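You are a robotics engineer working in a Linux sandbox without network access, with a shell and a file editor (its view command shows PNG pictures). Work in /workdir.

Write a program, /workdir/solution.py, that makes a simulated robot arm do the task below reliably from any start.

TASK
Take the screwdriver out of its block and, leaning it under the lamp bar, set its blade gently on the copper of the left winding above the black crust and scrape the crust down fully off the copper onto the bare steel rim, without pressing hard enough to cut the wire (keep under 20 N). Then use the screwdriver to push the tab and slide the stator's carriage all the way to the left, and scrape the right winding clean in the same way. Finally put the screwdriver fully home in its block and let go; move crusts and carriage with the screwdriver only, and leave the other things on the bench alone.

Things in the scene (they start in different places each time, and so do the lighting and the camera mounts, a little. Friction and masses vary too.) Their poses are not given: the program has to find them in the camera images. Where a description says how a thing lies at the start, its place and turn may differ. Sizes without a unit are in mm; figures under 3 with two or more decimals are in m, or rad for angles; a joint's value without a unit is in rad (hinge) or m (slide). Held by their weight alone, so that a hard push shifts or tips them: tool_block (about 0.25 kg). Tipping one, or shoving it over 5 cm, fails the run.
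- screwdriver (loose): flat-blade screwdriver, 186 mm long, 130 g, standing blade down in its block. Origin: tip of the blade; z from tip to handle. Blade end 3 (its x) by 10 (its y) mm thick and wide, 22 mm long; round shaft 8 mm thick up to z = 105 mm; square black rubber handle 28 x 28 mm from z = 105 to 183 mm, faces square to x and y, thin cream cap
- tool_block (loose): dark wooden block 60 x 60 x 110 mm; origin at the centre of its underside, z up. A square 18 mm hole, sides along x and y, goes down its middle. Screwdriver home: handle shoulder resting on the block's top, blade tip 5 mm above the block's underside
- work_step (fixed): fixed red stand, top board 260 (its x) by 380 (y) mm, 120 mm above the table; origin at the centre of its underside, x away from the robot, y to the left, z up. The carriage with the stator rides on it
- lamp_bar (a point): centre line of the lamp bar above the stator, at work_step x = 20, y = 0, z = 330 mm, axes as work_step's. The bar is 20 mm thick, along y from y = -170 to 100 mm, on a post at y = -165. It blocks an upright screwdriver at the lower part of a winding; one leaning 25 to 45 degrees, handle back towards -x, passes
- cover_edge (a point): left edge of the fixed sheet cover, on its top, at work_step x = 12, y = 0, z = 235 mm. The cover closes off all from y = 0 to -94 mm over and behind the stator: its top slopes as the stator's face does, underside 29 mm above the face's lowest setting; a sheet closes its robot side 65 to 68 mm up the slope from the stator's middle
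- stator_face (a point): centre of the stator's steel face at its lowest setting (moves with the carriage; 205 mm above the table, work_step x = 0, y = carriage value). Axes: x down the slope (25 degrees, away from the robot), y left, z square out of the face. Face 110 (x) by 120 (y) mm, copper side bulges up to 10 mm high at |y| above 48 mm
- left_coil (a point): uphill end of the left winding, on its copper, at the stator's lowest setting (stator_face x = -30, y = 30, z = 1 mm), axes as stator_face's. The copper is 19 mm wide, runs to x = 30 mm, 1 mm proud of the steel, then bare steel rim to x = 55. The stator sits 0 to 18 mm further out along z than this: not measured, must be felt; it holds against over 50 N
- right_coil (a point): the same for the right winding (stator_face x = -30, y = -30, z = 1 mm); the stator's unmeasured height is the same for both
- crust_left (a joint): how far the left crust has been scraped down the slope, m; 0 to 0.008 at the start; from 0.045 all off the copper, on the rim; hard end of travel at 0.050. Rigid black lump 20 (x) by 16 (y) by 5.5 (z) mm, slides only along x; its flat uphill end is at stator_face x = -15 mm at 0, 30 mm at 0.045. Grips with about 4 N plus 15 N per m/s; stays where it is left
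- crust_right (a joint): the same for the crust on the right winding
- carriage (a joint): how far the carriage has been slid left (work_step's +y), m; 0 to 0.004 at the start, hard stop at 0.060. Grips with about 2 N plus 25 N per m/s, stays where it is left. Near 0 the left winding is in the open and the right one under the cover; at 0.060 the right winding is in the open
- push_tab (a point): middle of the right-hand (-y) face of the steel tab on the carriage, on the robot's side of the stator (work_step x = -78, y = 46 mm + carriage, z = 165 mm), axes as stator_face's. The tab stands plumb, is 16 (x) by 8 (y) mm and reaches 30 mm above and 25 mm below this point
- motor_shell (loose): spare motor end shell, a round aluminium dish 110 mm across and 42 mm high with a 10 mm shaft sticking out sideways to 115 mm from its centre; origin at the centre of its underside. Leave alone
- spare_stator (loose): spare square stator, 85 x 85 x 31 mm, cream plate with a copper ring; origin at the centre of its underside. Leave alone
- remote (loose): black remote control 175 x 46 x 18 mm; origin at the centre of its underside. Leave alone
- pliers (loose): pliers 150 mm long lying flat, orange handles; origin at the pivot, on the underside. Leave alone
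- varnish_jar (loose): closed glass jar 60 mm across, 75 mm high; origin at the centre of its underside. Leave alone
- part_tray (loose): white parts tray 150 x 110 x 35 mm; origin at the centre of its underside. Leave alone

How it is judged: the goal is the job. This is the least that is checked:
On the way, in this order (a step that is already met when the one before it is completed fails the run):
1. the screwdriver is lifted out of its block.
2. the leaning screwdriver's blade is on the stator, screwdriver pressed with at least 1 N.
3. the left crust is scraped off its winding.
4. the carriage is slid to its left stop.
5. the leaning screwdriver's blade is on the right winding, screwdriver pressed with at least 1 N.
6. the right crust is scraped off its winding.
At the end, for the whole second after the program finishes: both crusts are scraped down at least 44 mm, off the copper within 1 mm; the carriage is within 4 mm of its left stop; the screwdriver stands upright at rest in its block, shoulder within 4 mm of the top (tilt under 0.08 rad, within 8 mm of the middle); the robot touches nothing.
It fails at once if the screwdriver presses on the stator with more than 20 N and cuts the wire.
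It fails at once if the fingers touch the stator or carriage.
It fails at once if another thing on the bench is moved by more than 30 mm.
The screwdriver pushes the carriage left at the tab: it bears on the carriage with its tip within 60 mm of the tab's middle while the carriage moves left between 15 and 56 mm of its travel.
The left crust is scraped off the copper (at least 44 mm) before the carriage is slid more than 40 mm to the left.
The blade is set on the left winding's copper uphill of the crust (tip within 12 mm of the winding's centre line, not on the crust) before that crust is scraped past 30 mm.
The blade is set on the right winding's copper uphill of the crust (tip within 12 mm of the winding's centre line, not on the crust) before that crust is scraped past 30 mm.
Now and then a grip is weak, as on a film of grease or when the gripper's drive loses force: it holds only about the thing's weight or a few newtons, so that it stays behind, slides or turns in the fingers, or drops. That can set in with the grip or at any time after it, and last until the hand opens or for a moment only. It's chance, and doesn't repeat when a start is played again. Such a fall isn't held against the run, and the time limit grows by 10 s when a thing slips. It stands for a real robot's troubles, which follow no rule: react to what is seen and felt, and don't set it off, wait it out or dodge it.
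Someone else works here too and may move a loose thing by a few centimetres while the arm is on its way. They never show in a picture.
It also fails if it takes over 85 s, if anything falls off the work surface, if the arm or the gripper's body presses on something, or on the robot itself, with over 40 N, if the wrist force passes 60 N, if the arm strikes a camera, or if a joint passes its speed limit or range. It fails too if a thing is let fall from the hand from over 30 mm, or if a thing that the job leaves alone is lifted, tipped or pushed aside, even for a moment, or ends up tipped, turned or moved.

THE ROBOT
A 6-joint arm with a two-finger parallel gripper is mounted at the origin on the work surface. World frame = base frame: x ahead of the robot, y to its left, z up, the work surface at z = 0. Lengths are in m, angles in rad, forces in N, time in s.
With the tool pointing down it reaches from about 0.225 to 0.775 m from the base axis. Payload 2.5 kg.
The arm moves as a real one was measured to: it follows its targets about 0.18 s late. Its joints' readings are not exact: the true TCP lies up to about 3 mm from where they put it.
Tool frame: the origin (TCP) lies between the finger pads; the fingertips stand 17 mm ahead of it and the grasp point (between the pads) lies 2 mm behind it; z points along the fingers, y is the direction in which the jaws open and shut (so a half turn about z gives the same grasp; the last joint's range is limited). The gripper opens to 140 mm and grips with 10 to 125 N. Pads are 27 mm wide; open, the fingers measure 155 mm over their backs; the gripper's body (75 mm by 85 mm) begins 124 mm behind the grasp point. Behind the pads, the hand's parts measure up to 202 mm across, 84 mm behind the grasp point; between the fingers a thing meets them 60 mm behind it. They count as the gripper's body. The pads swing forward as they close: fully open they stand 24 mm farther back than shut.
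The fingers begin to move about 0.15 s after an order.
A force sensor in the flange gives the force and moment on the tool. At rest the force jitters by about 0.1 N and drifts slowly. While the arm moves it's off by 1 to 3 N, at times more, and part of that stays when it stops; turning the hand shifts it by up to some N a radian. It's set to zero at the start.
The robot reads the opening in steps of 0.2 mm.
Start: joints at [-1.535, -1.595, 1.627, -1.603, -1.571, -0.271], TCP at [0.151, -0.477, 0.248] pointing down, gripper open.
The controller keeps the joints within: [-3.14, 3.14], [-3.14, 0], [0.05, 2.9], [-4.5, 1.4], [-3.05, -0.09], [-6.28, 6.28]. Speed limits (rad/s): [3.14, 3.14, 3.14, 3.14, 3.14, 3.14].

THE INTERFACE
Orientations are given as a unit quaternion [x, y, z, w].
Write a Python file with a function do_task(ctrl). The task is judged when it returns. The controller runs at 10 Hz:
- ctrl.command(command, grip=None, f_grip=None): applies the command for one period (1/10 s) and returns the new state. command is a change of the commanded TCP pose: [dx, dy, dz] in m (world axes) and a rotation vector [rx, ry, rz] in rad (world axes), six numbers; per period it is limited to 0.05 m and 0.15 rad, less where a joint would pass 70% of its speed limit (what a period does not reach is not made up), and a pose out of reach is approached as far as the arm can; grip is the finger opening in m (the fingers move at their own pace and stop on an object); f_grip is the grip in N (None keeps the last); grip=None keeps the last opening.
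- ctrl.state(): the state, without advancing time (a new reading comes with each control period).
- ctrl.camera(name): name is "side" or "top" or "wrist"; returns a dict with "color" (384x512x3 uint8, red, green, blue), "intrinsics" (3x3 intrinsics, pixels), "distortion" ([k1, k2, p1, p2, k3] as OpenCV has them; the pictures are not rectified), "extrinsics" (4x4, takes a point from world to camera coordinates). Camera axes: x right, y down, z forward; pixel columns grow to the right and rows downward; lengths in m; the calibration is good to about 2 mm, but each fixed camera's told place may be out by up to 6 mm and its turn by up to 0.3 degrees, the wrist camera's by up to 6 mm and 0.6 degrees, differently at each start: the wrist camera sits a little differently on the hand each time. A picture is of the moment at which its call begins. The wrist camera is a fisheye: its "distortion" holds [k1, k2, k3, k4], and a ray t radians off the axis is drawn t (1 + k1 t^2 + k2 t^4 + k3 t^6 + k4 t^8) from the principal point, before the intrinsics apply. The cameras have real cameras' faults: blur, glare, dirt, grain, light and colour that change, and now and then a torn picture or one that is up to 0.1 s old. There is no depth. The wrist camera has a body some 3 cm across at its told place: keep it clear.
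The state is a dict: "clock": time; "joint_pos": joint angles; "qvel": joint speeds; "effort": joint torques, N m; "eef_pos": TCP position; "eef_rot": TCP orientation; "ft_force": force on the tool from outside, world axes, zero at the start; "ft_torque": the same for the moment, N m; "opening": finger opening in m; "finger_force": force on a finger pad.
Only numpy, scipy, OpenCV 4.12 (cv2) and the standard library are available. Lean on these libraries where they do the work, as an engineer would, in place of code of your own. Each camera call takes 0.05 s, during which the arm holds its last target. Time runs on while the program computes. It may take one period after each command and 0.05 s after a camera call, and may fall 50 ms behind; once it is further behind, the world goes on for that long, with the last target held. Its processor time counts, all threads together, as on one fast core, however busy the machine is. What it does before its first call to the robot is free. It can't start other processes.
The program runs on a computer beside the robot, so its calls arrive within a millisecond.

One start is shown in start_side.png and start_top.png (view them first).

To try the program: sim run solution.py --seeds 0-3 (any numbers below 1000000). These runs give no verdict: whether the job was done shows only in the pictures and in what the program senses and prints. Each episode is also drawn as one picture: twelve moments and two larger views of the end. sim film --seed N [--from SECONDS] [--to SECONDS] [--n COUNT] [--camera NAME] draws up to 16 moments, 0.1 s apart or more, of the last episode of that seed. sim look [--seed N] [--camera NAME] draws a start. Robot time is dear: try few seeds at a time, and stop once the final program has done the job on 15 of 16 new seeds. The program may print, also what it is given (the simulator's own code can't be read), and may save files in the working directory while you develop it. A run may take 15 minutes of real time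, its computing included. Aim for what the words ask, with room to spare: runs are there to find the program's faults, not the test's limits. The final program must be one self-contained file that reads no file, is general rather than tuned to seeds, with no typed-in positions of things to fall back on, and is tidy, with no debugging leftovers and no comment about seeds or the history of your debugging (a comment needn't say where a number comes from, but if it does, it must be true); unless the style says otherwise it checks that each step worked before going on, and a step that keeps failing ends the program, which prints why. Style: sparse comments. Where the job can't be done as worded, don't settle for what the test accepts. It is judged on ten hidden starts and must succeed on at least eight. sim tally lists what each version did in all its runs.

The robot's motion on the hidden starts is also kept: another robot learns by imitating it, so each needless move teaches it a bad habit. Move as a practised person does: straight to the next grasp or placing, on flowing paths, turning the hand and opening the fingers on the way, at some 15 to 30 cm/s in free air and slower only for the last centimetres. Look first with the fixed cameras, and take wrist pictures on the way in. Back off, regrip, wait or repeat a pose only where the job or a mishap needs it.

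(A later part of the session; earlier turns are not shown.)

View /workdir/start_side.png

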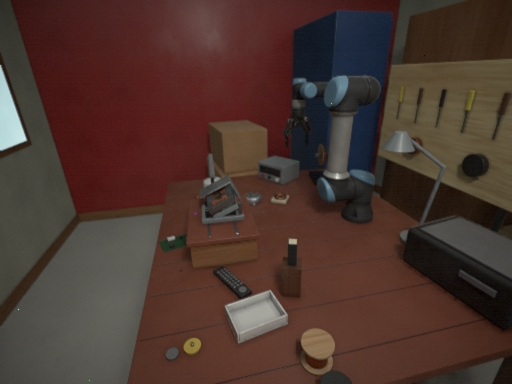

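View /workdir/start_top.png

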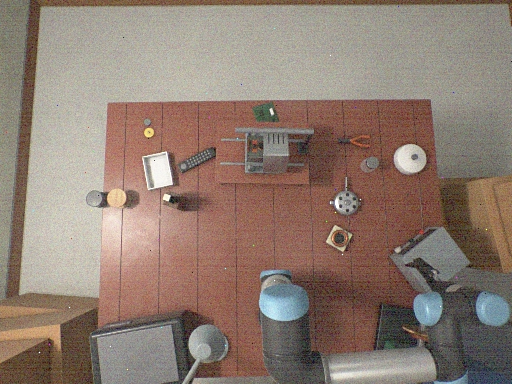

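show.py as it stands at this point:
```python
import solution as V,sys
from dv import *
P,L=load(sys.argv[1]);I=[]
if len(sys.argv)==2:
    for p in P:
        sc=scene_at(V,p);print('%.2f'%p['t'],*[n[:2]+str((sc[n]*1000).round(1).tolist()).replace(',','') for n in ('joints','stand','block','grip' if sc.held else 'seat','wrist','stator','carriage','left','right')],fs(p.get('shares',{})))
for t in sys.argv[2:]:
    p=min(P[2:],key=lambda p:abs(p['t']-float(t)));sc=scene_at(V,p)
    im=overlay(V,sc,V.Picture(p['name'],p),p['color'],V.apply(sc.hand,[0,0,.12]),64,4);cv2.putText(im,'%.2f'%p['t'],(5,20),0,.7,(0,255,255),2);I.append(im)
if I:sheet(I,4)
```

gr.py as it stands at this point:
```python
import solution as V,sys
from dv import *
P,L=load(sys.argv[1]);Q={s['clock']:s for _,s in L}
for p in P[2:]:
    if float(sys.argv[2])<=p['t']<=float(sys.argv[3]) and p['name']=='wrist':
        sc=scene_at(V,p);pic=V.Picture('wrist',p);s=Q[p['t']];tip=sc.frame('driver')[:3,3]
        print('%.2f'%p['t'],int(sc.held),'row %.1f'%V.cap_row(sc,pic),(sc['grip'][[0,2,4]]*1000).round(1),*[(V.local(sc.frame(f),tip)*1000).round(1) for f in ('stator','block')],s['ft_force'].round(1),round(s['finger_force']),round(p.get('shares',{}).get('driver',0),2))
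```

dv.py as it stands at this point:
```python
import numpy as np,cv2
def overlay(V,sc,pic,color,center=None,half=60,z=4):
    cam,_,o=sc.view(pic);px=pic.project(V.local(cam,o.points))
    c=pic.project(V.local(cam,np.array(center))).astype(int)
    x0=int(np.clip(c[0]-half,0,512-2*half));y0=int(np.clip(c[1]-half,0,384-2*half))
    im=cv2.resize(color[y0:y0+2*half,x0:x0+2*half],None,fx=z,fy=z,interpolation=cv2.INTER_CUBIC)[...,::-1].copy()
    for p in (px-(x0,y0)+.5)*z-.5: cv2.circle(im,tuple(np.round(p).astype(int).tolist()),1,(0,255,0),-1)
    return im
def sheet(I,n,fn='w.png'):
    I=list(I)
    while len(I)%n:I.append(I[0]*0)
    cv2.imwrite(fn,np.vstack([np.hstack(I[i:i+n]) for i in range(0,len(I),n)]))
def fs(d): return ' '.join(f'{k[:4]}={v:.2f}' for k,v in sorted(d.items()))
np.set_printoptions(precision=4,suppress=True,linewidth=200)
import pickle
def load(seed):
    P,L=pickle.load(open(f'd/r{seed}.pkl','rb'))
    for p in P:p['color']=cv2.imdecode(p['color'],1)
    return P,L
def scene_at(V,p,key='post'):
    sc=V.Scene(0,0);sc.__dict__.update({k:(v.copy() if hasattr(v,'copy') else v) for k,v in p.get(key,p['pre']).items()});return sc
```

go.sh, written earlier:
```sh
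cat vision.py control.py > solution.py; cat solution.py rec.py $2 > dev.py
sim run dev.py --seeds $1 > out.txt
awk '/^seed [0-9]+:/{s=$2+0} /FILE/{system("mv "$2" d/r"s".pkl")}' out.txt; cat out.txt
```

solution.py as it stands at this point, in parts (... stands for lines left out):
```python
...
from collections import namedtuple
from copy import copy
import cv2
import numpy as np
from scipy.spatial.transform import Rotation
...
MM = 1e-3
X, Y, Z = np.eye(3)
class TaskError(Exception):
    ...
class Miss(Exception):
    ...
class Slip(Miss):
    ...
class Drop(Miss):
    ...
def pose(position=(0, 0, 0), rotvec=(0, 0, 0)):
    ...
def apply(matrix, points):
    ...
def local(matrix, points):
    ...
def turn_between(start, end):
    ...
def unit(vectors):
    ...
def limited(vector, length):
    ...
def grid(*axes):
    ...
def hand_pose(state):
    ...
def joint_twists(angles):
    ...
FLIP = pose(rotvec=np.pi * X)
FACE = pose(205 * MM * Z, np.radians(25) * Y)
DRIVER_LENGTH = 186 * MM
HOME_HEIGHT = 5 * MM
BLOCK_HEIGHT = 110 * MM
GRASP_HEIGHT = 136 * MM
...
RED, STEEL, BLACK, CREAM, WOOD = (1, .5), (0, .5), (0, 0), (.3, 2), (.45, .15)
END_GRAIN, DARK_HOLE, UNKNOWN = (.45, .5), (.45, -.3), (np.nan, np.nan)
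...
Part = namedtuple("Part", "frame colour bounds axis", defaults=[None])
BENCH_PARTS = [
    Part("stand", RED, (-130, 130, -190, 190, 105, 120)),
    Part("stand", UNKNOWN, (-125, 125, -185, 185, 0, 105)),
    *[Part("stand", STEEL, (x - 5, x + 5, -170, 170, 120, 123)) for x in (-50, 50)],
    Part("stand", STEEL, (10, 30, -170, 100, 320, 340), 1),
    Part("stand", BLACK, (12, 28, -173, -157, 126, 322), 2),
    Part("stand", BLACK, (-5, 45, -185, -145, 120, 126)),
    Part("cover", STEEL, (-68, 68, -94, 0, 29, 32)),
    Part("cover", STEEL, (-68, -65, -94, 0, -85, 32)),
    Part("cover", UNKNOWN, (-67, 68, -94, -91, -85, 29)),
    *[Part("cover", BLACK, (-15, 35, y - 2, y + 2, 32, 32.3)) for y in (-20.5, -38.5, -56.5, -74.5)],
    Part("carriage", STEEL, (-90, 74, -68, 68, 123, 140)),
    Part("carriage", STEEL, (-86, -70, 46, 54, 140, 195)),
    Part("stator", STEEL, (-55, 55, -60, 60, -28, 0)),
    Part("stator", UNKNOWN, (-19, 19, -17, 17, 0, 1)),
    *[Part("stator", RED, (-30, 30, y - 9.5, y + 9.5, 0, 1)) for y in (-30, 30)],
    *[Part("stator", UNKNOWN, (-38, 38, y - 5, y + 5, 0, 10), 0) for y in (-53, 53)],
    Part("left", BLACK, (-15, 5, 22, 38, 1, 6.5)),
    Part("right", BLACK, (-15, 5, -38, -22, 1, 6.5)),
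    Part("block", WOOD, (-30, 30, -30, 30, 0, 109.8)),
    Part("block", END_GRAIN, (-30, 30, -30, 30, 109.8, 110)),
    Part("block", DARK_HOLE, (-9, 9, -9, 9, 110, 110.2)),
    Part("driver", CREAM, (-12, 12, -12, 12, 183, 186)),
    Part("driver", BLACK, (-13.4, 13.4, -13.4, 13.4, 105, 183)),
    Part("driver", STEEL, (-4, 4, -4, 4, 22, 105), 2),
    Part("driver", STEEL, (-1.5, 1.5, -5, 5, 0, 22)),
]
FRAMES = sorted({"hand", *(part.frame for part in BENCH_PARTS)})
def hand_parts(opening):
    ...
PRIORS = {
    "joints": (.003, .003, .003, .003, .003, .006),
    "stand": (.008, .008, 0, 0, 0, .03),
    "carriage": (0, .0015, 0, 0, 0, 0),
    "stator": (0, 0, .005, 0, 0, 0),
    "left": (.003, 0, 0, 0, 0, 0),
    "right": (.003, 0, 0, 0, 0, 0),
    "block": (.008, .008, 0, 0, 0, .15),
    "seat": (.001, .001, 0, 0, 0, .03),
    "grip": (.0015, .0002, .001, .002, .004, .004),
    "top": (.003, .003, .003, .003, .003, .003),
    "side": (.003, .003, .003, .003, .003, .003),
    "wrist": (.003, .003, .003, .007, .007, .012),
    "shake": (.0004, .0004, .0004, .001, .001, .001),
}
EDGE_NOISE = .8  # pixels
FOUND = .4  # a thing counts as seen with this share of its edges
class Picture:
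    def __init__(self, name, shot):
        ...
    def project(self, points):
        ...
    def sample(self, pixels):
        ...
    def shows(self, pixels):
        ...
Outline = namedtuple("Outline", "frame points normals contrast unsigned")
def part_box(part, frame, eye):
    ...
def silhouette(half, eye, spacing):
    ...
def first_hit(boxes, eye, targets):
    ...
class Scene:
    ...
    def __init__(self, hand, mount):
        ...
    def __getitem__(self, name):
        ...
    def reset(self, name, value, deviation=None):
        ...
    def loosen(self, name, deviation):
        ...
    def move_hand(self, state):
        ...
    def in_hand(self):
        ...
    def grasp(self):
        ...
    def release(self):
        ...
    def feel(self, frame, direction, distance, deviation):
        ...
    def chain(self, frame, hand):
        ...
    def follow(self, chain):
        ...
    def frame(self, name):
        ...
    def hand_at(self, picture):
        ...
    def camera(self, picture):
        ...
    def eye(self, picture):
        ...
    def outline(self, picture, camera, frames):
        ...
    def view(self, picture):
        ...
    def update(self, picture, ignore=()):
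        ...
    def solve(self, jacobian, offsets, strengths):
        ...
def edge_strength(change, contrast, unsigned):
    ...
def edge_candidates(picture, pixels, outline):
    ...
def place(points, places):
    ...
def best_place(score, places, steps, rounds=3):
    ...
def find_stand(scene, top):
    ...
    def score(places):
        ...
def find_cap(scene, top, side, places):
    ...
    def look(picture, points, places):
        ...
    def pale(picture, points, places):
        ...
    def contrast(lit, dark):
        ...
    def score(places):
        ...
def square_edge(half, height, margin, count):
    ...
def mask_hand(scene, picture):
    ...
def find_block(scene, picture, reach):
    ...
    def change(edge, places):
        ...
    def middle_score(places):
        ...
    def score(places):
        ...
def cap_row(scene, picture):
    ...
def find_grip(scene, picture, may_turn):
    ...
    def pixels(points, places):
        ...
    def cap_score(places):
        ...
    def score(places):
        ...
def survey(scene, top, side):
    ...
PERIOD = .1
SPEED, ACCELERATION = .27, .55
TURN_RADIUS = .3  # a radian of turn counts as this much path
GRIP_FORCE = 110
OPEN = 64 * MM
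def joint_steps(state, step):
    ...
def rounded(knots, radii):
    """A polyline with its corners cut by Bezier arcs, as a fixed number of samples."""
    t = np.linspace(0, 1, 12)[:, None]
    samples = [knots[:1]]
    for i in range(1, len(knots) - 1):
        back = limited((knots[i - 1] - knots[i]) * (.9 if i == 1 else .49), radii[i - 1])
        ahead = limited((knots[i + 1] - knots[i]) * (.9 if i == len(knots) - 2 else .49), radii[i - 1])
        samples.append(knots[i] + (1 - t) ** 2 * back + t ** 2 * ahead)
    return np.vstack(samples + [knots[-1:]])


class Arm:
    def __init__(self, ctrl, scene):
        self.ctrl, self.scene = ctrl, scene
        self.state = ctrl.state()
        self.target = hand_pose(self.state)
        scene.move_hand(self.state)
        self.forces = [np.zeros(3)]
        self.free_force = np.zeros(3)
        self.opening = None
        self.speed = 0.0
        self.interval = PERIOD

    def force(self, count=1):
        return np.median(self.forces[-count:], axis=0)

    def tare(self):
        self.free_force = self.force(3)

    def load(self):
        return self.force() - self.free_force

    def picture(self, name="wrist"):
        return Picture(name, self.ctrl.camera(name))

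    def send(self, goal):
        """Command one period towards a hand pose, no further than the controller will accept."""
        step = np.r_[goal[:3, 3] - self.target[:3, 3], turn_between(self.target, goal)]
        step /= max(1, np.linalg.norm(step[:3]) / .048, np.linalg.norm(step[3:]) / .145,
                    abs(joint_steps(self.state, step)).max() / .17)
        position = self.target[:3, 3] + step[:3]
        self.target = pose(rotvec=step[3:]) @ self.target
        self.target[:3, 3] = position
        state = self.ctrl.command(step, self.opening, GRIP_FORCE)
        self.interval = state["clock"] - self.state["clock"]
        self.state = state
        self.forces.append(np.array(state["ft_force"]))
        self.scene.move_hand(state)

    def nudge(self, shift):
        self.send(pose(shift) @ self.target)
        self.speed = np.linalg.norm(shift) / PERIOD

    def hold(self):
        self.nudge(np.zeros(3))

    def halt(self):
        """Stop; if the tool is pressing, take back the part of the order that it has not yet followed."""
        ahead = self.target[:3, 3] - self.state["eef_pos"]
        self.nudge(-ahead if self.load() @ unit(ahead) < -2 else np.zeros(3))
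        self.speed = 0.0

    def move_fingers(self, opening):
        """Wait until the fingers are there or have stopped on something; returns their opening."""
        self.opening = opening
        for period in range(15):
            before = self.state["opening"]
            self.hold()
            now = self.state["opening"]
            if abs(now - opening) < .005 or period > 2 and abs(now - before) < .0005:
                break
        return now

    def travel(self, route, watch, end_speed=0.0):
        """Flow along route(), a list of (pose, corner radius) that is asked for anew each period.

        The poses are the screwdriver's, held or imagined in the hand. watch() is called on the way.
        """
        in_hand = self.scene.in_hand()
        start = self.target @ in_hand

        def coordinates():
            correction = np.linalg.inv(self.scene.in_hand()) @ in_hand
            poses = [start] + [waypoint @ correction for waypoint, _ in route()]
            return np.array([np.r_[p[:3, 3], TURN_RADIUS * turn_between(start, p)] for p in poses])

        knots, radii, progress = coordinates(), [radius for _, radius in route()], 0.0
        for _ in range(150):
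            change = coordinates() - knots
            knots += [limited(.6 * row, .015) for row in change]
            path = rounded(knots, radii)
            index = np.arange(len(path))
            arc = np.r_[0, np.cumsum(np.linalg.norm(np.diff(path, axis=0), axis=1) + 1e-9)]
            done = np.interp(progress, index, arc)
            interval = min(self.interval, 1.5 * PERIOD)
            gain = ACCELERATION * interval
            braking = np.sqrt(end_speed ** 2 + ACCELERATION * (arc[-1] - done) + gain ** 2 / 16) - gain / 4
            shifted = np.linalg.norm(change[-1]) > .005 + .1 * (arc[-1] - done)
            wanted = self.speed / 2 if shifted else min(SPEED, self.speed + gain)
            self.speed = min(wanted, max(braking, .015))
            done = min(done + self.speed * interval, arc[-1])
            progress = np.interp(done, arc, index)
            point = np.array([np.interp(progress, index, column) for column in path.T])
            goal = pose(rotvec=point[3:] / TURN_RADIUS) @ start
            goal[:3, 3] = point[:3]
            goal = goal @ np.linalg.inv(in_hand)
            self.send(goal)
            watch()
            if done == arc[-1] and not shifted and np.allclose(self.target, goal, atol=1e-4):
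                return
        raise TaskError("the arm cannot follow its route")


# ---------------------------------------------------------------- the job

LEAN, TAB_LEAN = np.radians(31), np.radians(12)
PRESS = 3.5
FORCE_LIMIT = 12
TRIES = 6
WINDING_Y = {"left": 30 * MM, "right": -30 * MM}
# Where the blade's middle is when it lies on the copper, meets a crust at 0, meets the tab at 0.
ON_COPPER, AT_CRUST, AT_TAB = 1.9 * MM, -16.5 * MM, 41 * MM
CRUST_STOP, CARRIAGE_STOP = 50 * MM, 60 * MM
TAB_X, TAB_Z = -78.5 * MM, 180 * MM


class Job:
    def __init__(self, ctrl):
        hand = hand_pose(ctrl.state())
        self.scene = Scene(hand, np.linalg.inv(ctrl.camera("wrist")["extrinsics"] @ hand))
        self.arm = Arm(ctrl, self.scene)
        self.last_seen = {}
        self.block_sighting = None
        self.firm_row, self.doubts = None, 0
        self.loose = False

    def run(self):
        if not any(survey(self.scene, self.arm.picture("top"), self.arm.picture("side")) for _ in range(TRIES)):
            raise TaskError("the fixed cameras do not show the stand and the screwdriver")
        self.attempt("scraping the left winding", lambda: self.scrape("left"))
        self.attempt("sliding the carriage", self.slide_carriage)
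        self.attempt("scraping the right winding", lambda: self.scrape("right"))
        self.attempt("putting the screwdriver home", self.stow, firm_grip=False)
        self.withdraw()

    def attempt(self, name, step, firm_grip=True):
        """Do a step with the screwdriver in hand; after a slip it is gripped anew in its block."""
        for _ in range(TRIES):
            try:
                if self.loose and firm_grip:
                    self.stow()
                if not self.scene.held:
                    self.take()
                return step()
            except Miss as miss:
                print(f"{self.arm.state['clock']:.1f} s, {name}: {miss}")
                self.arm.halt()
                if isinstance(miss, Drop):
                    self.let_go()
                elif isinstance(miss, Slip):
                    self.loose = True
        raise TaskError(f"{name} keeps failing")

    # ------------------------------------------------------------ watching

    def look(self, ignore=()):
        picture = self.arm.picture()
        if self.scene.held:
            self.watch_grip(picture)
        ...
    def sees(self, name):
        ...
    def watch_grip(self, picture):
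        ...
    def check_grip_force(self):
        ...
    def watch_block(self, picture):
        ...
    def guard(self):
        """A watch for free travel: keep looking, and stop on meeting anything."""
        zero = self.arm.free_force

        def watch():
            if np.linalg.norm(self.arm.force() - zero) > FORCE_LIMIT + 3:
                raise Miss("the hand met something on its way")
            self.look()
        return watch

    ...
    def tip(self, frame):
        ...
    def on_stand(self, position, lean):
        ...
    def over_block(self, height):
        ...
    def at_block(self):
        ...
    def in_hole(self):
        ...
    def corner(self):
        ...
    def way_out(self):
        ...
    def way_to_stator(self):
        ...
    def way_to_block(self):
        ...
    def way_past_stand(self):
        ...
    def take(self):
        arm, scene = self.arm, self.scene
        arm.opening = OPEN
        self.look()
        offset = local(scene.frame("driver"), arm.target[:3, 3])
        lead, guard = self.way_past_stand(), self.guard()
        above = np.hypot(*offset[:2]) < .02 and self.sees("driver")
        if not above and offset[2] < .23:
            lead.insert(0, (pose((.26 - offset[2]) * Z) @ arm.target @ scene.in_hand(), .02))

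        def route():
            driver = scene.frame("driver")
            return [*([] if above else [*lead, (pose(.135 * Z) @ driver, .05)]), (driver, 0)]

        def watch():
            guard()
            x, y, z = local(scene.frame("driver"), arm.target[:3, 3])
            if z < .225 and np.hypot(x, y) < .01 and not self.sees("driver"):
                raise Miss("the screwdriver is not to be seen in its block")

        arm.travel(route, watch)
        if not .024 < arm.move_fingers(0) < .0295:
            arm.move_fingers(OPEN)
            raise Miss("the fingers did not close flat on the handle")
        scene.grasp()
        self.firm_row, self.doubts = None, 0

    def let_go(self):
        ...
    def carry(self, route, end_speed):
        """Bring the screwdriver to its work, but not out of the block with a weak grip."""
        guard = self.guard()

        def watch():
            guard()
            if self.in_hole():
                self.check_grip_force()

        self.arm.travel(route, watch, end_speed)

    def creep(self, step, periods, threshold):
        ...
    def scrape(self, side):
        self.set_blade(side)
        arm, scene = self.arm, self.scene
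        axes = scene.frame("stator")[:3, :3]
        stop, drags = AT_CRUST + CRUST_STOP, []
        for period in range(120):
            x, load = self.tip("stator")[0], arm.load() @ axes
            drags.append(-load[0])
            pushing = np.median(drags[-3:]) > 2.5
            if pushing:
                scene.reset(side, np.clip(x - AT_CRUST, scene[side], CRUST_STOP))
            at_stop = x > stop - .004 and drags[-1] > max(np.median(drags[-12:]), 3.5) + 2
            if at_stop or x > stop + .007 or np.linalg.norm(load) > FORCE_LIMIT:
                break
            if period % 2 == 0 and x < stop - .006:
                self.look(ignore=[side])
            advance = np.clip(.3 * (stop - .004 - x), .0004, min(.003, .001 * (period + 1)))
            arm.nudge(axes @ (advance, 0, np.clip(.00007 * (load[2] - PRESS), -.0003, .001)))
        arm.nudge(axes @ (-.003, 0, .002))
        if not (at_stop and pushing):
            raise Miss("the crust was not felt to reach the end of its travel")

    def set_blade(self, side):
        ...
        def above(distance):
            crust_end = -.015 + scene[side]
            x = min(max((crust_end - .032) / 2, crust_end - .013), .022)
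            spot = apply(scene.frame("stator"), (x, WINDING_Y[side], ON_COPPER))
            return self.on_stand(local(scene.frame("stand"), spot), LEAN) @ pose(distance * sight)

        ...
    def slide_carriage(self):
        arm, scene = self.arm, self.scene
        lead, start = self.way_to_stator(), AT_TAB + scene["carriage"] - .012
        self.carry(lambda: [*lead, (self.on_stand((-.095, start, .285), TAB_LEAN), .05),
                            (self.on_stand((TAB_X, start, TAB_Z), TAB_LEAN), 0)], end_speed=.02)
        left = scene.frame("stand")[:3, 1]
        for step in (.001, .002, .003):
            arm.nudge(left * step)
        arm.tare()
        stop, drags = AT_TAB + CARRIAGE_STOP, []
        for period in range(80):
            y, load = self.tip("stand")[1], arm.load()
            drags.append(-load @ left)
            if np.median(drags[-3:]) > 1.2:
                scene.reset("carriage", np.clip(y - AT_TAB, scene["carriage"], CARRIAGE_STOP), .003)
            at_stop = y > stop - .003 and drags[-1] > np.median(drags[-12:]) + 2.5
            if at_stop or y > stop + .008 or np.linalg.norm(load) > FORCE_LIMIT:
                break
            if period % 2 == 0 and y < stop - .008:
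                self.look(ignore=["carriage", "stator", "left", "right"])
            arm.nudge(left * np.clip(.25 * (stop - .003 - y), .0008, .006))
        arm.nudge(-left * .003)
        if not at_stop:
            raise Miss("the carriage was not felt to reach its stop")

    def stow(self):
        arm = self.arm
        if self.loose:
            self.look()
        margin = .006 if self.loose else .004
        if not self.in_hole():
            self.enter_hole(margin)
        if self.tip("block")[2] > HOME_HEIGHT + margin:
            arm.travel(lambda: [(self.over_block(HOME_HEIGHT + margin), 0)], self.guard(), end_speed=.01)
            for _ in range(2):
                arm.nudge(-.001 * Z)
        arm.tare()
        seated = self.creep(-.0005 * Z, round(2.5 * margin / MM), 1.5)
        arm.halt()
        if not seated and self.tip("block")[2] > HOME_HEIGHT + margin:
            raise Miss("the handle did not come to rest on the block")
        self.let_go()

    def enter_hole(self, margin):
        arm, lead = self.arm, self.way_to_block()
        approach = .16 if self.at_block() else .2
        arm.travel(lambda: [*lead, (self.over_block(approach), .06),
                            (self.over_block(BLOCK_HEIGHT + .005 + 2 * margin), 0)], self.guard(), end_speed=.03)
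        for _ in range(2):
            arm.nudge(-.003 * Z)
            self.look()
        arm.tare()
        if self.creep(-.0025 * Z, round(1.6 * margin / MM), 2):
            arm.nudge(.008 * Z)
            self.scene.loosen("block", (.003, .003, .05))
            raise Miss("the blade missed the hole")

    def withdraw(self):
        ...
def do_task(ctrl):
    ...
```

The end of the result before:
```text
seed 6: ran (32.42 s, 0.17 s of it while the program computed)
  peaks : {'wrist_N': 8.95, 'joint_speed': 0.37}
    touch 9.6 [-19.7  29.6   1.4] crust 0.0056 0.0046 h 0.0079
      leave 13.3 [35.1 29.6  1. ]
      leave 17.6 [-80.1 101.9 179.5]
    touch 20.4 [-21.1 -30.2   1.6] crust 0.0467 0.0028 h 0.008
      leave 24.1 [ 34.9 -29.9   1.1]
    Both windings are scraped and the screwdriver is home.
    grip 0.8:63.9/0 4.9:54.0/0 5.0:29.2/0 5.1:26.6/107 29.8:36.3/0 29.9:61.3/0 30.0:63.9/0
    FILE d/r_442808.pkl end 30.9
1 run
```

```bash
cd /workdir; sed -i '/s.n==1: return/d; s/s.n==2 and/s.n==1 and/; s/s.n==3 and j.scene..left..>.015/s.n==2 and j.scene["left"]>.015 or s.n==3 and j.scene["carriage"]>.02/; s/.02795,10/.02796,10/' wk.py; echo INJECT three >> all.txt; sh go.sh 6 wk.py
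```

```text
seed 6: ran (48.91 s, 0.26 s of it while the program computed)
  peaks : {'wrist_N': 7.86, 'joint_speed': 0.37}
    5.8 s, scraping the left winding: the screwdriver moved in the fingers
    touch 12.4 [-19.6  29.6   1.4] crust 0.0056 0.0058 h 0.008
    14.4 s, scraping the left winding: the screwdriver moved in the fingers
      leave 14.6 [ 7.2 29.3  2.2]
    touch 26.1 [ 7.4 29.6  5.9] crust 0.0389 0.0056 h 0.0079
      leave 28.8 [35.5 29.5  4.3]
      leave 33.0 [-80.2 102.5 179.6]
    33.6 s, scraping the right winding: the screwdriver moved in the fingers
    46.0 s, scraping the right winding: the screwdriver is not to be seen in its block
    46.3 s, scraping the right winding: the screwdriver is not to be seen in its block
    46.6 s, scraping the right winding: the screwdriver is not to be seen in its block
    46.9 s, scraping the right winding: the screwdriver is not to be seen in its block
    47.2 s, scraping the right winding: the screwdriver is not to be seen in its block
    Stopped: scraping the right winding keeps failing
    grip 0.8:63.9/0 4.9:54.0/0 5.0:29.2/0 5.1:26.6/107 5.3:27.0/76 5.5:28.2/0 6.2:18.3/0 6.2:0.2/0 6.3:9.9/0 6.5:34.9/0 6.5:59.9/0 6.7:63.9/0 7.7:54.0/0 7.8:29.2/0 7.9:26.6/107 13.7:27.0/78 13.8:28.0/2 21.2:38.0/0 21.4:62.1/0 21.5:63.9/0 22.1:54.0/0 22.1:29.2/0 22.2:26.6/107 31.6:27.0/76 31.8:28.0/6 33.0:28.0/11 33.3:28.0/1 45.3:38.0/0 45.4:62.1/0 45.5:63.9/0
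    FILE d/r_442808.pkl end 47.35
1 run
```

```bash
cd /workdir; python3 show.py 6 | awk '$1>13.4&&$1<29' | sed 's/jo.*wr\[[^]]*\]//' | cut -c1-150 | awk 'NR%2'| grep -v 'bloc.*hand=.... stan' ; python3 gr.py 6 33 36; python3 show.py 6 14.3 15 25 26.2 28 29.3 33.5 34.2
```

View /workdir/w.png

```text
13.65  st8.0 ca1.6 le20.4 ri5.8 carr=1.00 cove=1.00 driv=0.98 stan=0.93 stat=0.75
14.15  st8.0 ca1.6 le32.4 ri5.8 carr=1.00 cove=0.98 driv=0.71 stan=0.88 stat=0.67
14.55  st8.0 ca1.6 le38.4 ri5.8 carr=1.00 cove=0.96 driv=0.93 hand=1.00 left=0.14 stan=0.85 stat=0.59
14.85  st8.0 ca1.6 le38.4 ri5.8 carr=1.00 cove=0.97 driv=0.98 hand=1.00 left=0.08 stan=0.88 stat=0.71
15.15  st8.0 ca1.6 le38.4 ri5.8 carr=1.00 cove=1.00 driv=0.98 hand=1.00 left=0.17 stan=0.91 stat=0.80
15.45  st8.0 ca1.6 le38.4 ri5.8 carr=1.00 cove=0.98 driv=0.98 hand=1.00 left=0.30 stan=0.88 stat=1.00
15.75  st8.0 ca1.6 le39.4 ri5.8 carr=1.00 cove=0.92 driv=1.00 hand=1.00 left=0.10 stan=0.87 stat=0.95
16.05  st8.0 ca1.5 le39.8 ri5.8 bloc=0.67 carr=0.96 cove=0.81 driv=0.94 hand=1.00 left=0.50 stan=0.92 stat=0.80
16.35  st8.0 ca1.5 le39.6 ri5.8 bloc=0.69 carr=0.96 cove=0.71 driv=0.88 hand=1.00 left=0.62 stan=0.91 stat=0.88
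16.65  st8.0 ca1.5 le39.6 ri5.8 bloc=0.81 carr=0.93 cove=0.56 driv=0.82 hand=1.00 left=0.38 righ=1.00 stan=0.88 stat=0.85
16.95  st8.0 ca1.5 le39.3 ri5.5 bloc=0.86 carr=0.90 cove=0.59 driv=0.86 hand=1.00 left=0.43 righ=0.75 stan=1.00 stat=0.83
17.25  st7.9 ca1.5 le39.1 ri5.6 bloc=0.92 carr=0.90 cove=0.77 driv=0.86 hand=1.00 left=0.43 righ=0.75 stan=0.95 stat=0.76
17.75  st7.9 ca1.5 le38.8 ri5.6 bloc=0.82 carr=0.90 cove=0.80 driv=0.84 hand=1.00 left=0.67 righ=1.00 stan=1.00 stat=0.83
18.45  st7.9 ca1.5 le38.8 ri5.6 bloc=0.89 carr=0.93 cove=0.60 driv=0.86 hand=1.00 left=0.60 stan=1.00 stat=0.72
18.85  st7.9 ca1.5 le38.7 ri5.6 bloc=0.85 carr=0.94 cove=0.67 driv=0.92 hand=1.00 left=0.67 stan=1.00 stat=0.55
23.35  st7.9 ca1.5 le38.7 ri5.6 bloc=0.90 carr=0.90 cove=0.57 driv=0.89 hand=1.00 left=0.25 righ=0.75 stan=1.00 stat=0.85
23.65  st7.9 ca1.5 le38.8 ri5.6 bloc=0.88 carr=1.00 cove=0.65 driv=0.91 hand=1.00 left=0.25 stan=0.95 stat=0.88
23.95  st7.9 ca1.5 le38.8 ri5.6 bloc=0.75 carr=1.00 cove=0.91 driv=0.96 hand=1.00 left=0.60 stan=0.97 stat=0.84
24.25  st7.9 ca1.5 le38.8 ri5.6 carr=1.00 cove=0.93 driv=0.94 hand=1.00 left=0.40 stan=0.93 stat=0.89
24.55  st7.9 ca1.5 le38.9 ri5.6 carr=1.00 cove=0.99 driv=1.00 hand=1.00 left=0.10 stan=0.88 stat=0.95
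24.85  st7.9 ca1.5 le38.9 ri5.6 carr=1.00 cove=1.00 driv=1.00 hand=1.00 left=0.30 stan=0.91 stat=0.88
25.15  st7.9 ca1.5 le38.9 ri5.6 carr=1.00 cove=1.00 driv=0.77 hand=1.00 left=0.00 stan=0.88 stat=0.61
25.45  st7.9 ca1.5 le38.9 ri5.6 carr=1.00 cove=0.97 driv=0.94 left=0.08 stan=0.88 stat=0.50
25.75  st7.9 ca1.5 le38.9 ri5.6 carr=1.00 cove=0.99 driv=0.94 left=0.00 stan=0.89 stat=0.65
26.15  st8.0 ca1.5 le38.8 ri5.5 carr=1.00 cove=0.89 driv=0.94 stan=0.91 stat=0.76
26.65  st8.0 ca1.5 le38.8 ri5.5 carr=1.00 cove=0.98 driv=0.96 stan=0.89 stat=0.74
27.15  st8.0 ca1.5 le42.0 ri5.5 carr=1.00 cove=0.96 driv=0.98 stan=0.86 stat=0.67
33.15 1 row 216.0 [ 0.4 -0.2  4. ] [-62.3  42.4 -64.8] [ 145.9 -213.4  180. ] [-3.3 -4.3 -3.3] 9 0.96
33.30 1 row 214.9 [ 0.4 -0.3  4.1] [-65.2  40.3 -60. ] [ 145.4 -215.5  185.6] [-3.5 -0.2 -1.7] 1 1.0
33.45 1 row 210.0 [ 0.4 -0.3  4.2] [-71.6  36.2 -49.9] [ 144.2 -219.7  197.3] [-2.1 -1.  -3.1] 0 0.53
33.60 1 row 209.0 [ 0.4 -0.3  4.2] [-84.8  29.8 -28.7] [ 141.6 -226.3  222.1] [-3.3 -0.5 -0.9] 0 0
33.75 1 row 209.8 [-28.5 -79.8 283.4] [ -99.2   21.5 -101.9] [  98.3 -237.7  161.9] [-2.8 -0.2 -0.4] 0 0.94
33.90 1 row 181.0 [  34.7  -77.6 -277.5] [-3.4 19.7  3.5] [ 229.5 -230.2  217. ] [-1.8 -0.9 -0.3] 0 0.39
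34.05 1 row 181.0 [  34.7  -77.6 -277.5] [-9.8 22.7 11.3] [ 226.8 -227.3  226.7] [-3.2 -0.6 -0.3] 0 0.27
34.20 1 row 180.0 [  33.   -81.6 -255.8] [-14.8  25.7   9.2] [ 221.2 -224.7  226.9] [-3.3 -1.5 -1. ] 0 0.46
34.35 1 row 180.0 [  32.8  -84.7 -262.1] [-15.4  27.4   9.2] [ 220.5 -223.   227.2] [-2.9 -0.7 -0.8] 0 0.43
34.50 1 row 178.0 [  32.9  -84.7 -262. ] [-17.7  28.3   9.4] [ 218.4 -222.2  228.3] [-3.  -1.  -1.1] 0 0.28
34.65 1 row 177.9 [  36.8  -86.4 -278.3] [-14.9  29.1  12.4] [ 222.2 -221.1  229.9] [-2.9 -0.4 -0.9] 0 0.41
34.80 1 row 176.9 [  37.9  -90.2 -297.4] [-12.8  30.1  12.3] [ 224.  -220.1  228.9] [-3.1 -1.  -1.6] 0 0.43
34.95 1 row 175.1 [  37.9  -90.2 -297.5] [-15.9  31.2  11.8] [ 220.9 -219.2  229.8] [-3.1 -0.7 -1.2] 0 0.29
35.10 1 row 174.0 [  46.3  -92.2 -416.6] [-5.  32.6 30.1] [ 238.4 -216.5  241.7] [-2.5 -0.6 -0.5] 0 0.57
35.25 1 row 172.0 [  46.9  -92.3 -408.8] [-8.9 34.  28.5] [ 234.  -215.4  241.9] [-2.7 -0.8 -0.9] 0 0.44
35.40 1 row 170.0 [  46.9  -92.3 -408.8] [-13.4  35.4  27.6] [ 229.6 -214.3  243. ] [-2.6 -0.5 -1.4] 0 0.2
35.55 1 row 168.0 [  46.9  -92.3 -408.8] [-18.1  36.8  26.4] [ 224.7 -213.2  243.9] [-2.8 -1.1 -1.4] 0 0.28
35.70 1 row 166.0 [  46.9  -92.3 -408.9] [-22.8  38.1  24.9] [ 219.6 -212.3  244.5] [-3.2 -0.8 -1.2] 0 0.32
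35.85 1 row 175.9 [  49.4  -85.7 -598.1] [-20.2  39.5  53.4] [ 233.9 -209.9  269.3] [-3.4 -0.9 -1.1] 0 0.46
36.00 1 row 174.9 [  49.4  -85.7 -598.1] [-24.5  40.7  51.1] [ 229.  -209.1  269. ] [-3.8 -0.8 -1.4] 0 0.33
```

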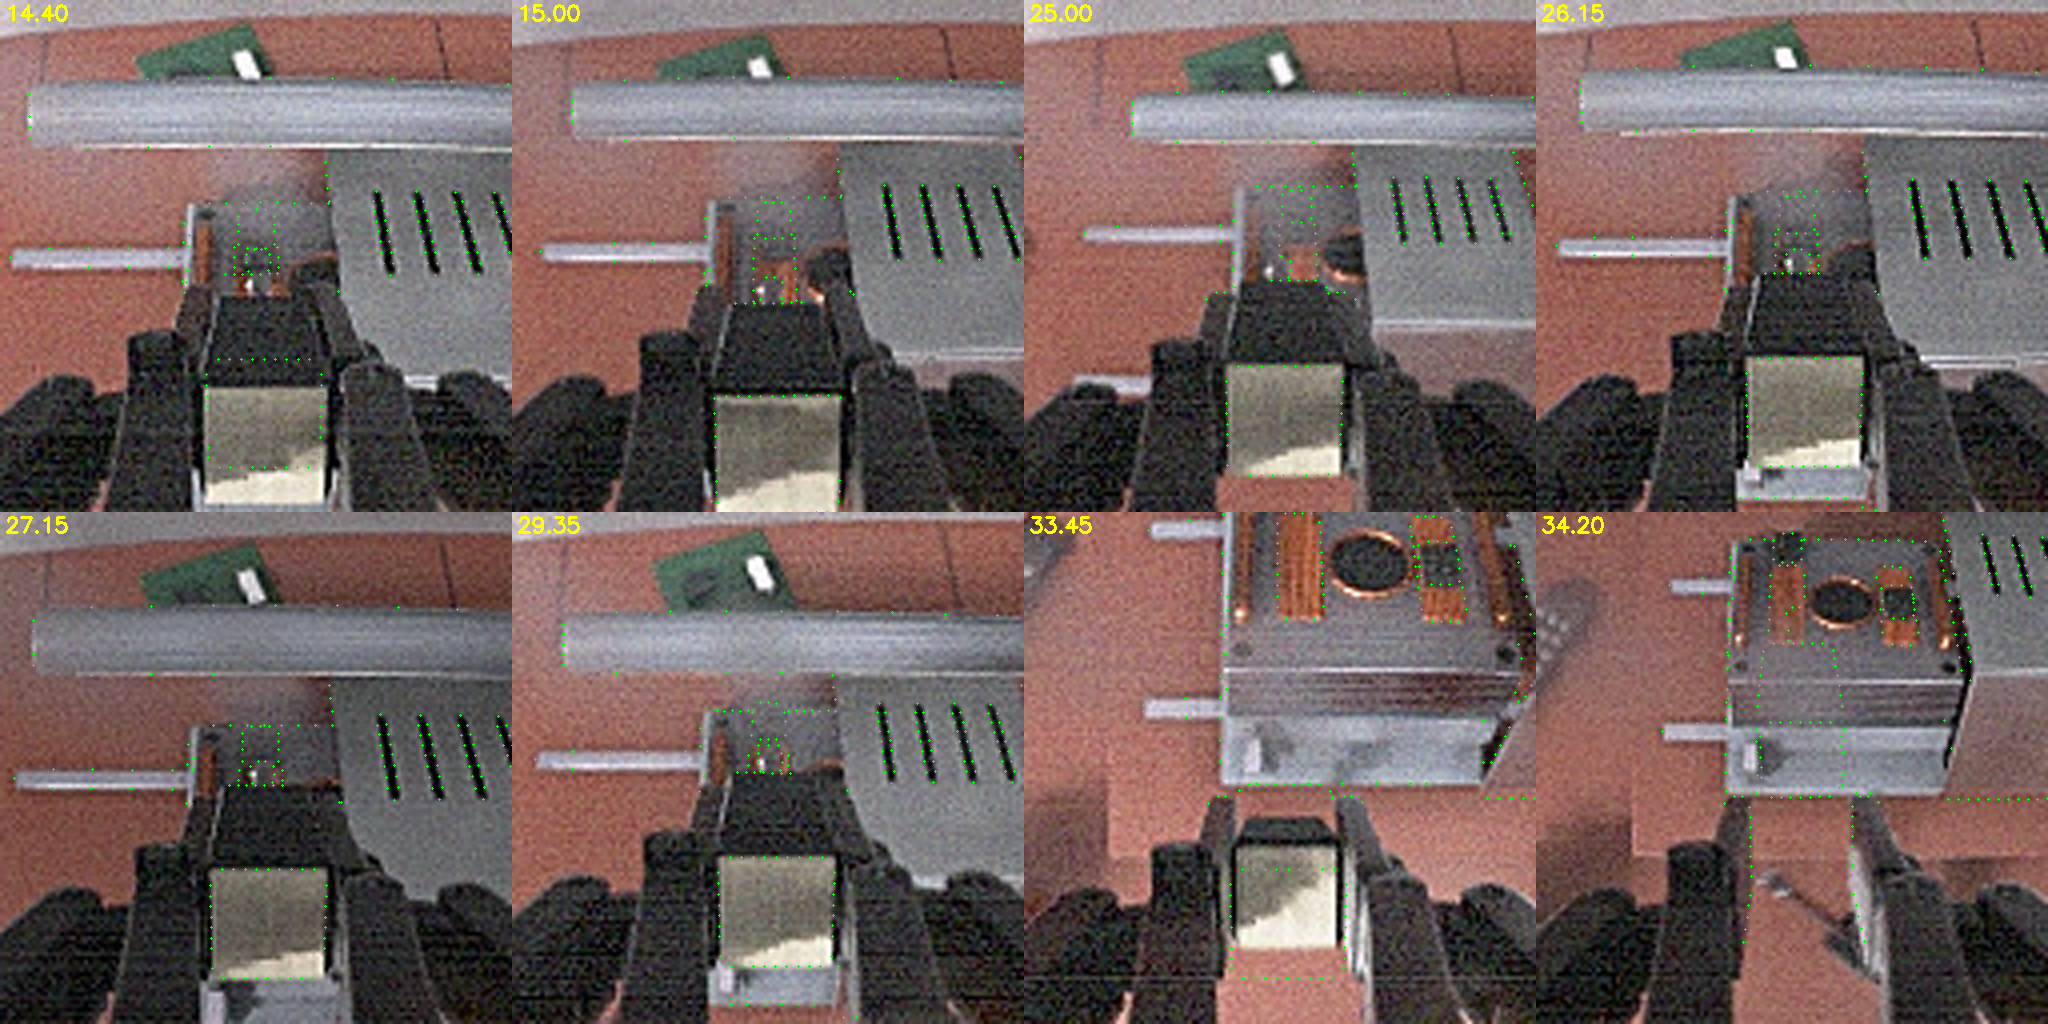

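```bash
cd /workdir; python3 - <<'E'
s=open('control.py').read()
for a,b in [('''            crust_end = -.015 + scene[side]
            x = min(max((crust_end - .032) / 2, crust_end - .013), .022)
''','''            x = -.023 + np.clip(scene[side], 0, .008) / 2
'''),
('''            pushing = np.median(drags[-3:]) > 2.5
            if pushing:
''','''            if np.median(drags[-3:]) > 2.5:
'''),
('''            at_stop = x > stop - .004 and drags[-1] > max(np.median(drags[-12:]), 3.5) + 2
''','''            rise = drags[-1] - max(np.median(drags[-12:]), CRUST_DRAG)
            at_stop = (x > stop - .0015 and rise > 2) or (x > stop - .004 and rise > 4)
'''),
('''        if not (at_stop and pushing):
            raise Miss("the crust was not felt to reach the end of its travel")
''','''        if not at_stop:
            raise Miss("the crust was not felt to reach the end of its travel")
        self.report(f"the {side} crust is on the rim, its stop felt at {(x - AT_CRUST) / MM:.0f} mm")
'''),
('''            raise Miss("the carriage was not felt to reach its stop")
''','''            raise Miss("the carriage was not felt to reach its stop")
        self.report(f"the carriage is at the left, its stop felt at {(y - AT_TAB) / MM:.0f} mm")
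'''),
("PRESS = 3.5\nFORCE_LIMIT = 12\n","PRESS, CRUST_DRAG, FORCE_LIMIT = 3.5, 4.5, 12\n"),
('''print(f"{self.arm.state['clock']:.1f} s, {name}: {miss}")''','''self.report(f"{name}: {miss}")'''),
('''    # ------------------------------------------------------------ watching''','''    def report(self, news):
        print(f"{self.arm.state['clock']:.1f} s: {news}")

    # ------------------------------------------------------------ watching'''),
('''            if z < .225 and np.hypot(x, y) < .01 and not self.sees("driver"):''','''            descending = arm.target[2, 3] < arm.state["eef_pos"][2] - MM
            if descending and z < .225 and np.hypot(x, y) < .01 and not self.sees("driver"):'''),
('''        zero = self.arm.free_force

        def watch():
            if np.linalg.norm(self.arm.force() - zero) > FORCE_LIMIT + 3:
                raise Miss("the hand met something on its way")
            self.look()
        return watch
''','''        if np.linalg.norm(self.arm.load()) > FORCE_LIMIT + 3:
            raise Miss("the hand met something on its way")
        self.look()
'''),
("        lead, guard = self.way_past_stand(), self.guard()\n","        lead = self.way_past_stand()\n"),
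("        guard = self.guard()\n\n",""),("            guard()\n","            self.guard()\n"),("self.guard(), end_speed","self.guard, end_speed"),
("abs(now - opening) < .005 or period > 2 and abs(now - before) < .0005","abs(now - opening) < .005 or (period > 2 and abs(now - before) < .0005)"),
]:
    assert a in s,a; s=s.replace(a,b)
open('control.py','w').write(s)
E
cat vision.py control.py > solution.py; sed -n '/^class Job/,$p' solution.py; python3 - <<'E'
from dv import *
for sd in (0,1,5,6,9,11,12,14,100,101,102,103,104,105):
    P,L=load(sd);print(sd,round(max(np.linalg.norm(s['ft_force']) for _,s in L if s['clock']<7.5),1),end='; ')
E
```

```text
class Job:
    def __init__(self, ctrl):
        hand = hand_pose(ctrl.state())
        self.scene = Scene(hand, np.linalg.inv(ctrl.camera("wrist")["extrinsics"] @ hand))
        self.arm = Arm(ctrl, self.scene)
        self.last_seen = {}
        self.block_sighting = None
        self.firm_row, self.doubts = None, 0
        self.loose = False

    def run(self):
        if not any(survey(self.scene, self.arm.picture("top"), self.arm.picture("side")) for _ in range(TRIES)):
            raise TaskError("the fixed cameras do not show the stand and the screwdriver")
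        self.attempt("scraping the left winding", lambda: self.scrape("left"))
        self.attempt("sliding the carriage", self.slide_carriage)
        self.attempt("scraping the right winding", lambda: self.scrape("right"))
        self.attempt("putting the screwdriver home", self.stow, firm_grip=False)
        self.withdraw()

    def attempt(self, name, step, firm_grip=True):
        """Do a step with the screwdriver in hand; after a slip it is gripped anew in its block."""
        for _ in range(TRIES):
            try:
                if self.loose and firm_grip:
                    self.stow()
                if not self.scene.held:
                    self.take()
                return step()
            except Miss as miss:
                self.report(f"{name}: {miss}")
                self.arm.halt()
                if isinstance(miss, Drop):
                    self.let_go()
                elif isinstance(miss, Slip):
                    self.loose = True
        raise TaskError(f"{name} keeps failing")

    def report(self, news):
        print(f"{self.arm.state['clock']:.1f} s: {news}")

    # ------------------------------------------------------------ watching

    def look(self, ignore=()):
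        picture = self.arm.picture()
        if self.scene.held:
            self.watch_grip(picture)
        self.watch_block(picture)
        for name, share in self.scene.update(picture, ignore).items():
            if share >= FOUND:
                self.last_seen[name] = self.arm.state["clock"]

    def sees(self, name):
        return self.arm.state["clock"] - self.last_seen.get(name, -np.inf) < 1

    def watch_grip(self, picture):
        """Notice a slip, or keep track of a screwdriver that has slipped. In its block it cannot turn."""
        if self.arm.state["opening"] < .02:
            if not self.at_block():
                raise TaskError("the screwdriver fell from the fingers away from its block")
            raise Drop("the screwdriver stayed behind")
        grip, gain = find_grip(self.scene, picture, may_turn=not self.at_block())
        if self.loose:
            swing = .005 if self.in_hole() else .03
            if gain > 1.3:
                self.scene.reset("grip", grip, (.002, .0002, .004, .002, swing, .004))
            self.scene.loosen("grip", (.0003, 0, .0007, 0, swing / 5, 0))
            return
        row = cap_row(self.scene, picture)
        self.firm_row = self.firm_row or row
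        self.doubts = self.doubts + 1 if gain > 2.1 or abs(row - self.firm_row) > 1.8 else 0
        if self.doubts > 1:
            raise Slip("the screwdriver moved in the fingers")

    def check_grip_force(self):
        if self.arm.state["finger_force"] < .75 * GRIP_FORCE:
            raise Slip("the grip is weak")

    def watch_block(self, picture):
        """Take up a new place for the block once two pictures in a row agree on it."""
        scene, earlier = self.scene, self.block_sighting
        self.block_sighting = None
        x, y, z = local(scene.camera(picture)[0], apply(scene.frame("block"), BLOCK_HEIGHT * Z))
        if np.hypot(x, y) > .9 * z or np.linalg.norm((x, y, z)) > .56:
            return
        found, merit, known_merit = find_block(scene, picture, .066)
        if merit > .55 and merit > known_merit + .2:
            self.block_sighting = found
            if earlier is not None and np.linalg.norm(found[:2] - earlier[:2]) < .005:
                scene.reset("block", found, (.003, .003, .08))
                scene.reset("seat", 0)
        elif not scene.held:
            scene.loosen("block", (.0005, .0005, .015))

    def guard(self):
        """A watch for free travel: keep looking, and stop on meeting anything."""
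        if np.linalg.norm(self.arm.load()) > FORCE_LIMIT + 3:
            raise Miss("the hand met something on its way")
        self.look()

    # ------------------------------------------------------------ routes

    def tip(self, frame):
        return local(self.scene.frame(frame), (self.scene.hand @ self.scene.in_hand())[:3, 3])

    def on_stand(self, position, lean):
        return self.scene.frame("stand") @ pose(position, -lean * Y)

    def over_block(self, height):
        return self.scene.frame("block") @ pose(height * Z)

    def at_block(self):
        x, y, z = self.tip("block")
        return np.hypot(x, y) < .04 and z < .17

    def in_hole(self):
        x, y, z = self.tip("block")
        return np.hypot(x, y) < .02 and z < BLOCK_HEIGHT - .008

    def corner(self):
        """Where to round the end of the lamp bar between block and stator, on the stand."""
        x, y, _ = local(self.scene.frame("stand"), self.scene.frame("block")[:3, 3])
        return np.array([min(-.085, .6 * x - .03), np.clip(.7 * y, -.17, .14), .27])

    def way_out(self):
        """Waypoints that lift the blade clear of the stator or the tab, if it is there."""
        x, y, z = self.tip("stand")
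        if not (-.12 < x < .08 and 0 < y < .13 and z < .255):
            return []
        if x < -.055:
            return [(self.on_stand((TAB_X - .004, max(y - .009, .025), max(z, .2)), TAB_LEAN), .02),
                    (self.on_stand((-.095, max(y - .025, .03), .275), 1.5 * TAB_LEAN), .04)]
        return [(self.on_stand((x - .022, y, z + .042), LEAN), .03)]

    def way_to_stator(self):
        """Waypoints from wherever the blade is to the open side of the stator."""
        corner, route = self.corner(), self.way_out()
        if self.at_block():
            route.append((self.over_block(.195), .06))
        if self.tip("stand")[1] / corner[1] > 1:
            route.append((self.on_stand(corner, LEAN / 2), .1))
        return route

    def way_to_block(self):
        """Waypoints from wherever the blade is to the block's side of the stand."""
        corner, route = self.corner(), self.way_out()
        x, y, _ = self.tip("stand")
        if corner[1] < 0 < y and x > -.12:
            route.append((self.on_stand((-.06, .03, .305), .9 * LEAN), .045))
        if y / corner[1] < 1:
            route.append((self.on_stand(corner, LEAN / 2), .1))
        return route

    def way_past_stand(self):
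        """Waypoints for the empty hand between the robot's base and the stand, if it has to pass."""
        stand, start = self.scene.frame("stand"), self.arm.target @ self.scene.in_hand()
        goal, route = self.scene.frame("driver"), []
        here, there = local(stand, [start[:3, 3], goal[:3, 3]])
        for y in (-.15, .15):
            if here[1] < y < there[1] - .06:
                share = (y - here[1]) / (there[1] - here[1])
                waypoint = pose(rotvec=share * turn_between(start, goal)) @ start
                waypoint[:3, 3] = apply(stand, (min(here[0] + share * (there[0] - here[0]), -.13), y, .16))
                waypoint[0, 3] = max(waypoint[0, 3], .31)
                route.append((waypoint, .15))
        return route

    # ------------------------------------------------------------ steps

    def take(self):
        arm, scene = self.arm, self.scene
        arm.opening = OPEN
        self.look()
        offset = local(scene.frame("driver"), arm.target[:3, 3])
        lead = self.way_past_stand()
        above = np.hypot(*offset[:2]) < .02 and self.sees("driver")
        if not above and offset[2] < .23:
            lead.insert(0, (pose((.26 - offset[2]) * Z) @ arm.target @ scene.in_hand(), .02))

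        def route():
            driver = scene.frame("driver")
            return [*([] if above else [*lead, (pose(.135 * Z) @ driver, .05)]), (driver, 0)]

        def watch():
            self.guard()
            x, y, z = local(scene.frame("driver"), arm.target[:3, 3])
            descending = arm.target[2, 3] < arm.state["eef_pos"][2] - MM
            if descending and z < .225 and np.hypot(x, y) < .01 and not self.sees("driver"):
                raise Miss("the screwdriver is not to be seen in its block")

        arm.travel(route, watch)
        if not .024 < arm.move_fingers(0) < .0295:
            arm.move_fingers(OPEN)
            raise Miss("the fingers did not close flat on the handle")
        scene.grasp()
        self.firm_row, self.doubts = None, 0

    def let_go(self):
        self.arm.move_fingers(OPEN)
        self.scene.release()
        self.loose = False

    def carry(self, route, end_speed):
        """Bring the screwdriver to its work, but not out of the block with a weak grip."""
        def watch():
            self.guard()
            if self.in_hole():
                self.check_grip_force()

        self.arm.travel(route, watch, end_speed)

    def creep(self, step, periods, threshold):
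        """Step on until something pushes back; returns whether it did."""
        for period in range(periods):
            self.arm.nudge(step)
            if -self.arm.load() @ unit(step) > threshold:
                return True
            if period % 3 == 2:
                self.look()
        return False

    def scrape(self, side):
        self.set_blade(side)
        arm, scene = self.arm, self.scene
        axes = scene.frame("stator")[:3, :3]
        stop, drags = AT_CRUST + CRUST_STOP, []
        for period in range(120):
            x, load = self.tip("stator")[0], arm.load() @ axes
            drags.append(-load[0])
            if np.median(drags[-3:]) > 2.5:
                scene.reset(side, np.clip(x - AT_CRUST, scene[side], CRUST_STOP))
            rise = drags[-1] - max(np.median(drags[-12:]), CRUST_DRAG)
            at_stop = (x > stop - .0015 and rise > 2) or (x > stop - .004 and rise > 4)
            if at_stop or x > stop + .007 or np.linalg.norm(load) > FORCE_LIMIT:
                break
            if period % 2 == 0 and x < stop - .006:
                self.look(ignore=[side])
            advance = np.clip(.3 * (stop - .004 - x), .0004, min(.003, .001 * (period + 1)))
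            arm.nudge(axes @ (advance, 0, np.clip(.00007 * (load[2] - PRESS), -.0003, .001)))
        arm.nudge(axes @ (-.003, 0, .002))
        if not at_stop:
            raise Miss("the crust was not felt to reach the end of its travel")
        self.report(f"the {side} crust is on the rim, its stop felt at {(x - AT_CRUST) / MM:.0f} mm")

    def set_blade(self, side):
        """Come down along the wrist camera's line of sight: the stator's height then cannot shift the spot."""
        arm, scene = self.arm, self.scene
        sight = unit(local(scene.in_hand(), scene.mount[:3, 3]))
        lead = self.way_to_stator()

        def above(distance):
            x = -.023 + np.clip(scene[side], 0, .008) / 2
            spot = apply(scene.frame("stator"), (x, WINDING_Y[side], ON_COPPER))
            return self.on_stand(local(scene.frame("stand"), spot), LEAN) @ pose(distance * sight)

        self.carry(lambda: [*lead, (above(.085), .045), (above(.011), 0)], end_speed=.015)
        down = -above(0)[:3, :3] @ sight
        for _ in range(3):
            arm.nudge(down * .0018)
            self.look()
        if not self.sees("stator"):
            raise Miss("the stator is not where it should be")
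        self.check_grip_force()
        arm.tare()
        if not self.creep(down * .0012, 25, 1.2):
            raise Miss("the blade did not meet the copper")
        if abs(self.tip("stator")[2] - ON_COPPER) < .004:
            scene.feel("stator", Z, ON_COPPER, .0004)

    def slide_carriage(self):
        arm, scene = self.arm, self.scene
        lead, start = self.way_to_stator(), AT_TAB + scene["carriage"] - .012
        self.carry(lambda: [*lead, (self.on_stand((-.095, start, .285), TAB_LEAN), .05),
                            (self.on_stand((TAB_X, start, TAB_Z), TAB_LEAN), 0)], end_speed=.02)
        left = scene.frame("stand")[:3, 1]
        for step in (.001, .002, .003):
            arm.nudge(left * step)
        arm.tare()
        stop, drags = AT_TAB + CARRIAGE_STOP, []
        for period in range(80):
            y, load = self.tip("stand")[1], arm.load()
            drags.append(-load @ left)
            if np.median(drags[-3:]) > 1.2:
                scene.reset("carriage", np.clip(y - AT_TAB, scene["carriage"], CARRIAGE_STOP), .003)
            at_stop = y > stop - .003 and drags[-1] > np.median(drags[-12:]) + 2.5
            if at_stop or y > stop + .008 or np.linalg.norm(load) > FORCE_LIMIT:
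                break
            if period % 2 == 0 and y < stop - .008:
                self.look(ignore=["carriage", "stator", "left", "right"])
            arm.nudge(left * np.clip(.25 * (stop - .003 - y), .0008, .006))
        arm.nudge(-left * .003)
        if not at_stop:
            raise Miss("the carriage was not felt to reach its stop")
        self.report(f"the carriage is at the left, its stop felt at {(y - AT_TAB) / MM:.0f} mm")

    def stow(self):
        arm = self.arm
        if self.loose:
            self.look()
        margin = .006 if self.loose else .004
        if not self.in_hole():
            self.enter_hole(margin)
        if self.tip("block")[2] > HOME_HEIGHT + margin:
            arm.travel(lambda: [(self.over_block(HOME_HEIGHT + margin), 0)], self.guard, end_speed=.01)
            for _ in range(2):
                arm.nudge(-.001 * Z)
        arm.tare()
        seated = self.creep(-.0005 * Z, round(2.5 * margin / MM), 1.5)
        arm.halt()
        if not seated and self.tip("block")[2] > HOME_HEIGHT + margin:
            raise Miss("the handle did not come to rest on the block")
        self.let_go()

    def enter_hole(self, margin):
        arm, lead = self.arm, self.way_to_block()
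        approach = .16 if self.at_block() else .2
        arm.travel(lambda: [*lead, (self.over_block(approach), .06),
                            (self.over_block(BLOCK_HEIGHT + .005 + 2 * margin), 0)], self.guard, end_speed=.03)
        for _ in range(2):
            arm.nudge(-.003 * Z)
            self.look()
        arm.tare()
        if self.creep(-.0025 * Z, round(1.6 * margin / MM), 2):
            arm.nudge(.008 * Z)
            self.scene.loosen("block", (.003, .003, .05))
            raise Miss("the blade missed the hole")

    def withdraw(self):
        clear = self.arm.target @ self.scene.in_hand() @ pose(.09 * Z)
        self.arm.travel(lambda: [(clear, 0)], self.look)
        if not self.sees("driver"):
            raise TaskError("the screwdriver is not to be seen standing in its block")


def do_task(ctrl):
    try:
        Job(ctrl).run()
        print("Both windings are scraped and the screwdriver is home.")
    except TaskError as error:
        print(f"Stopped: {error}")
0 9.7; 1 5.8; 5 5.6; 6 8.5; 9 6.8; 11 8.3; 12 4.8; 14 7.8; 100 5.3; 101 6.1; 102 4.7; 103 5.2; 104 8.7; 105 7.7;
```

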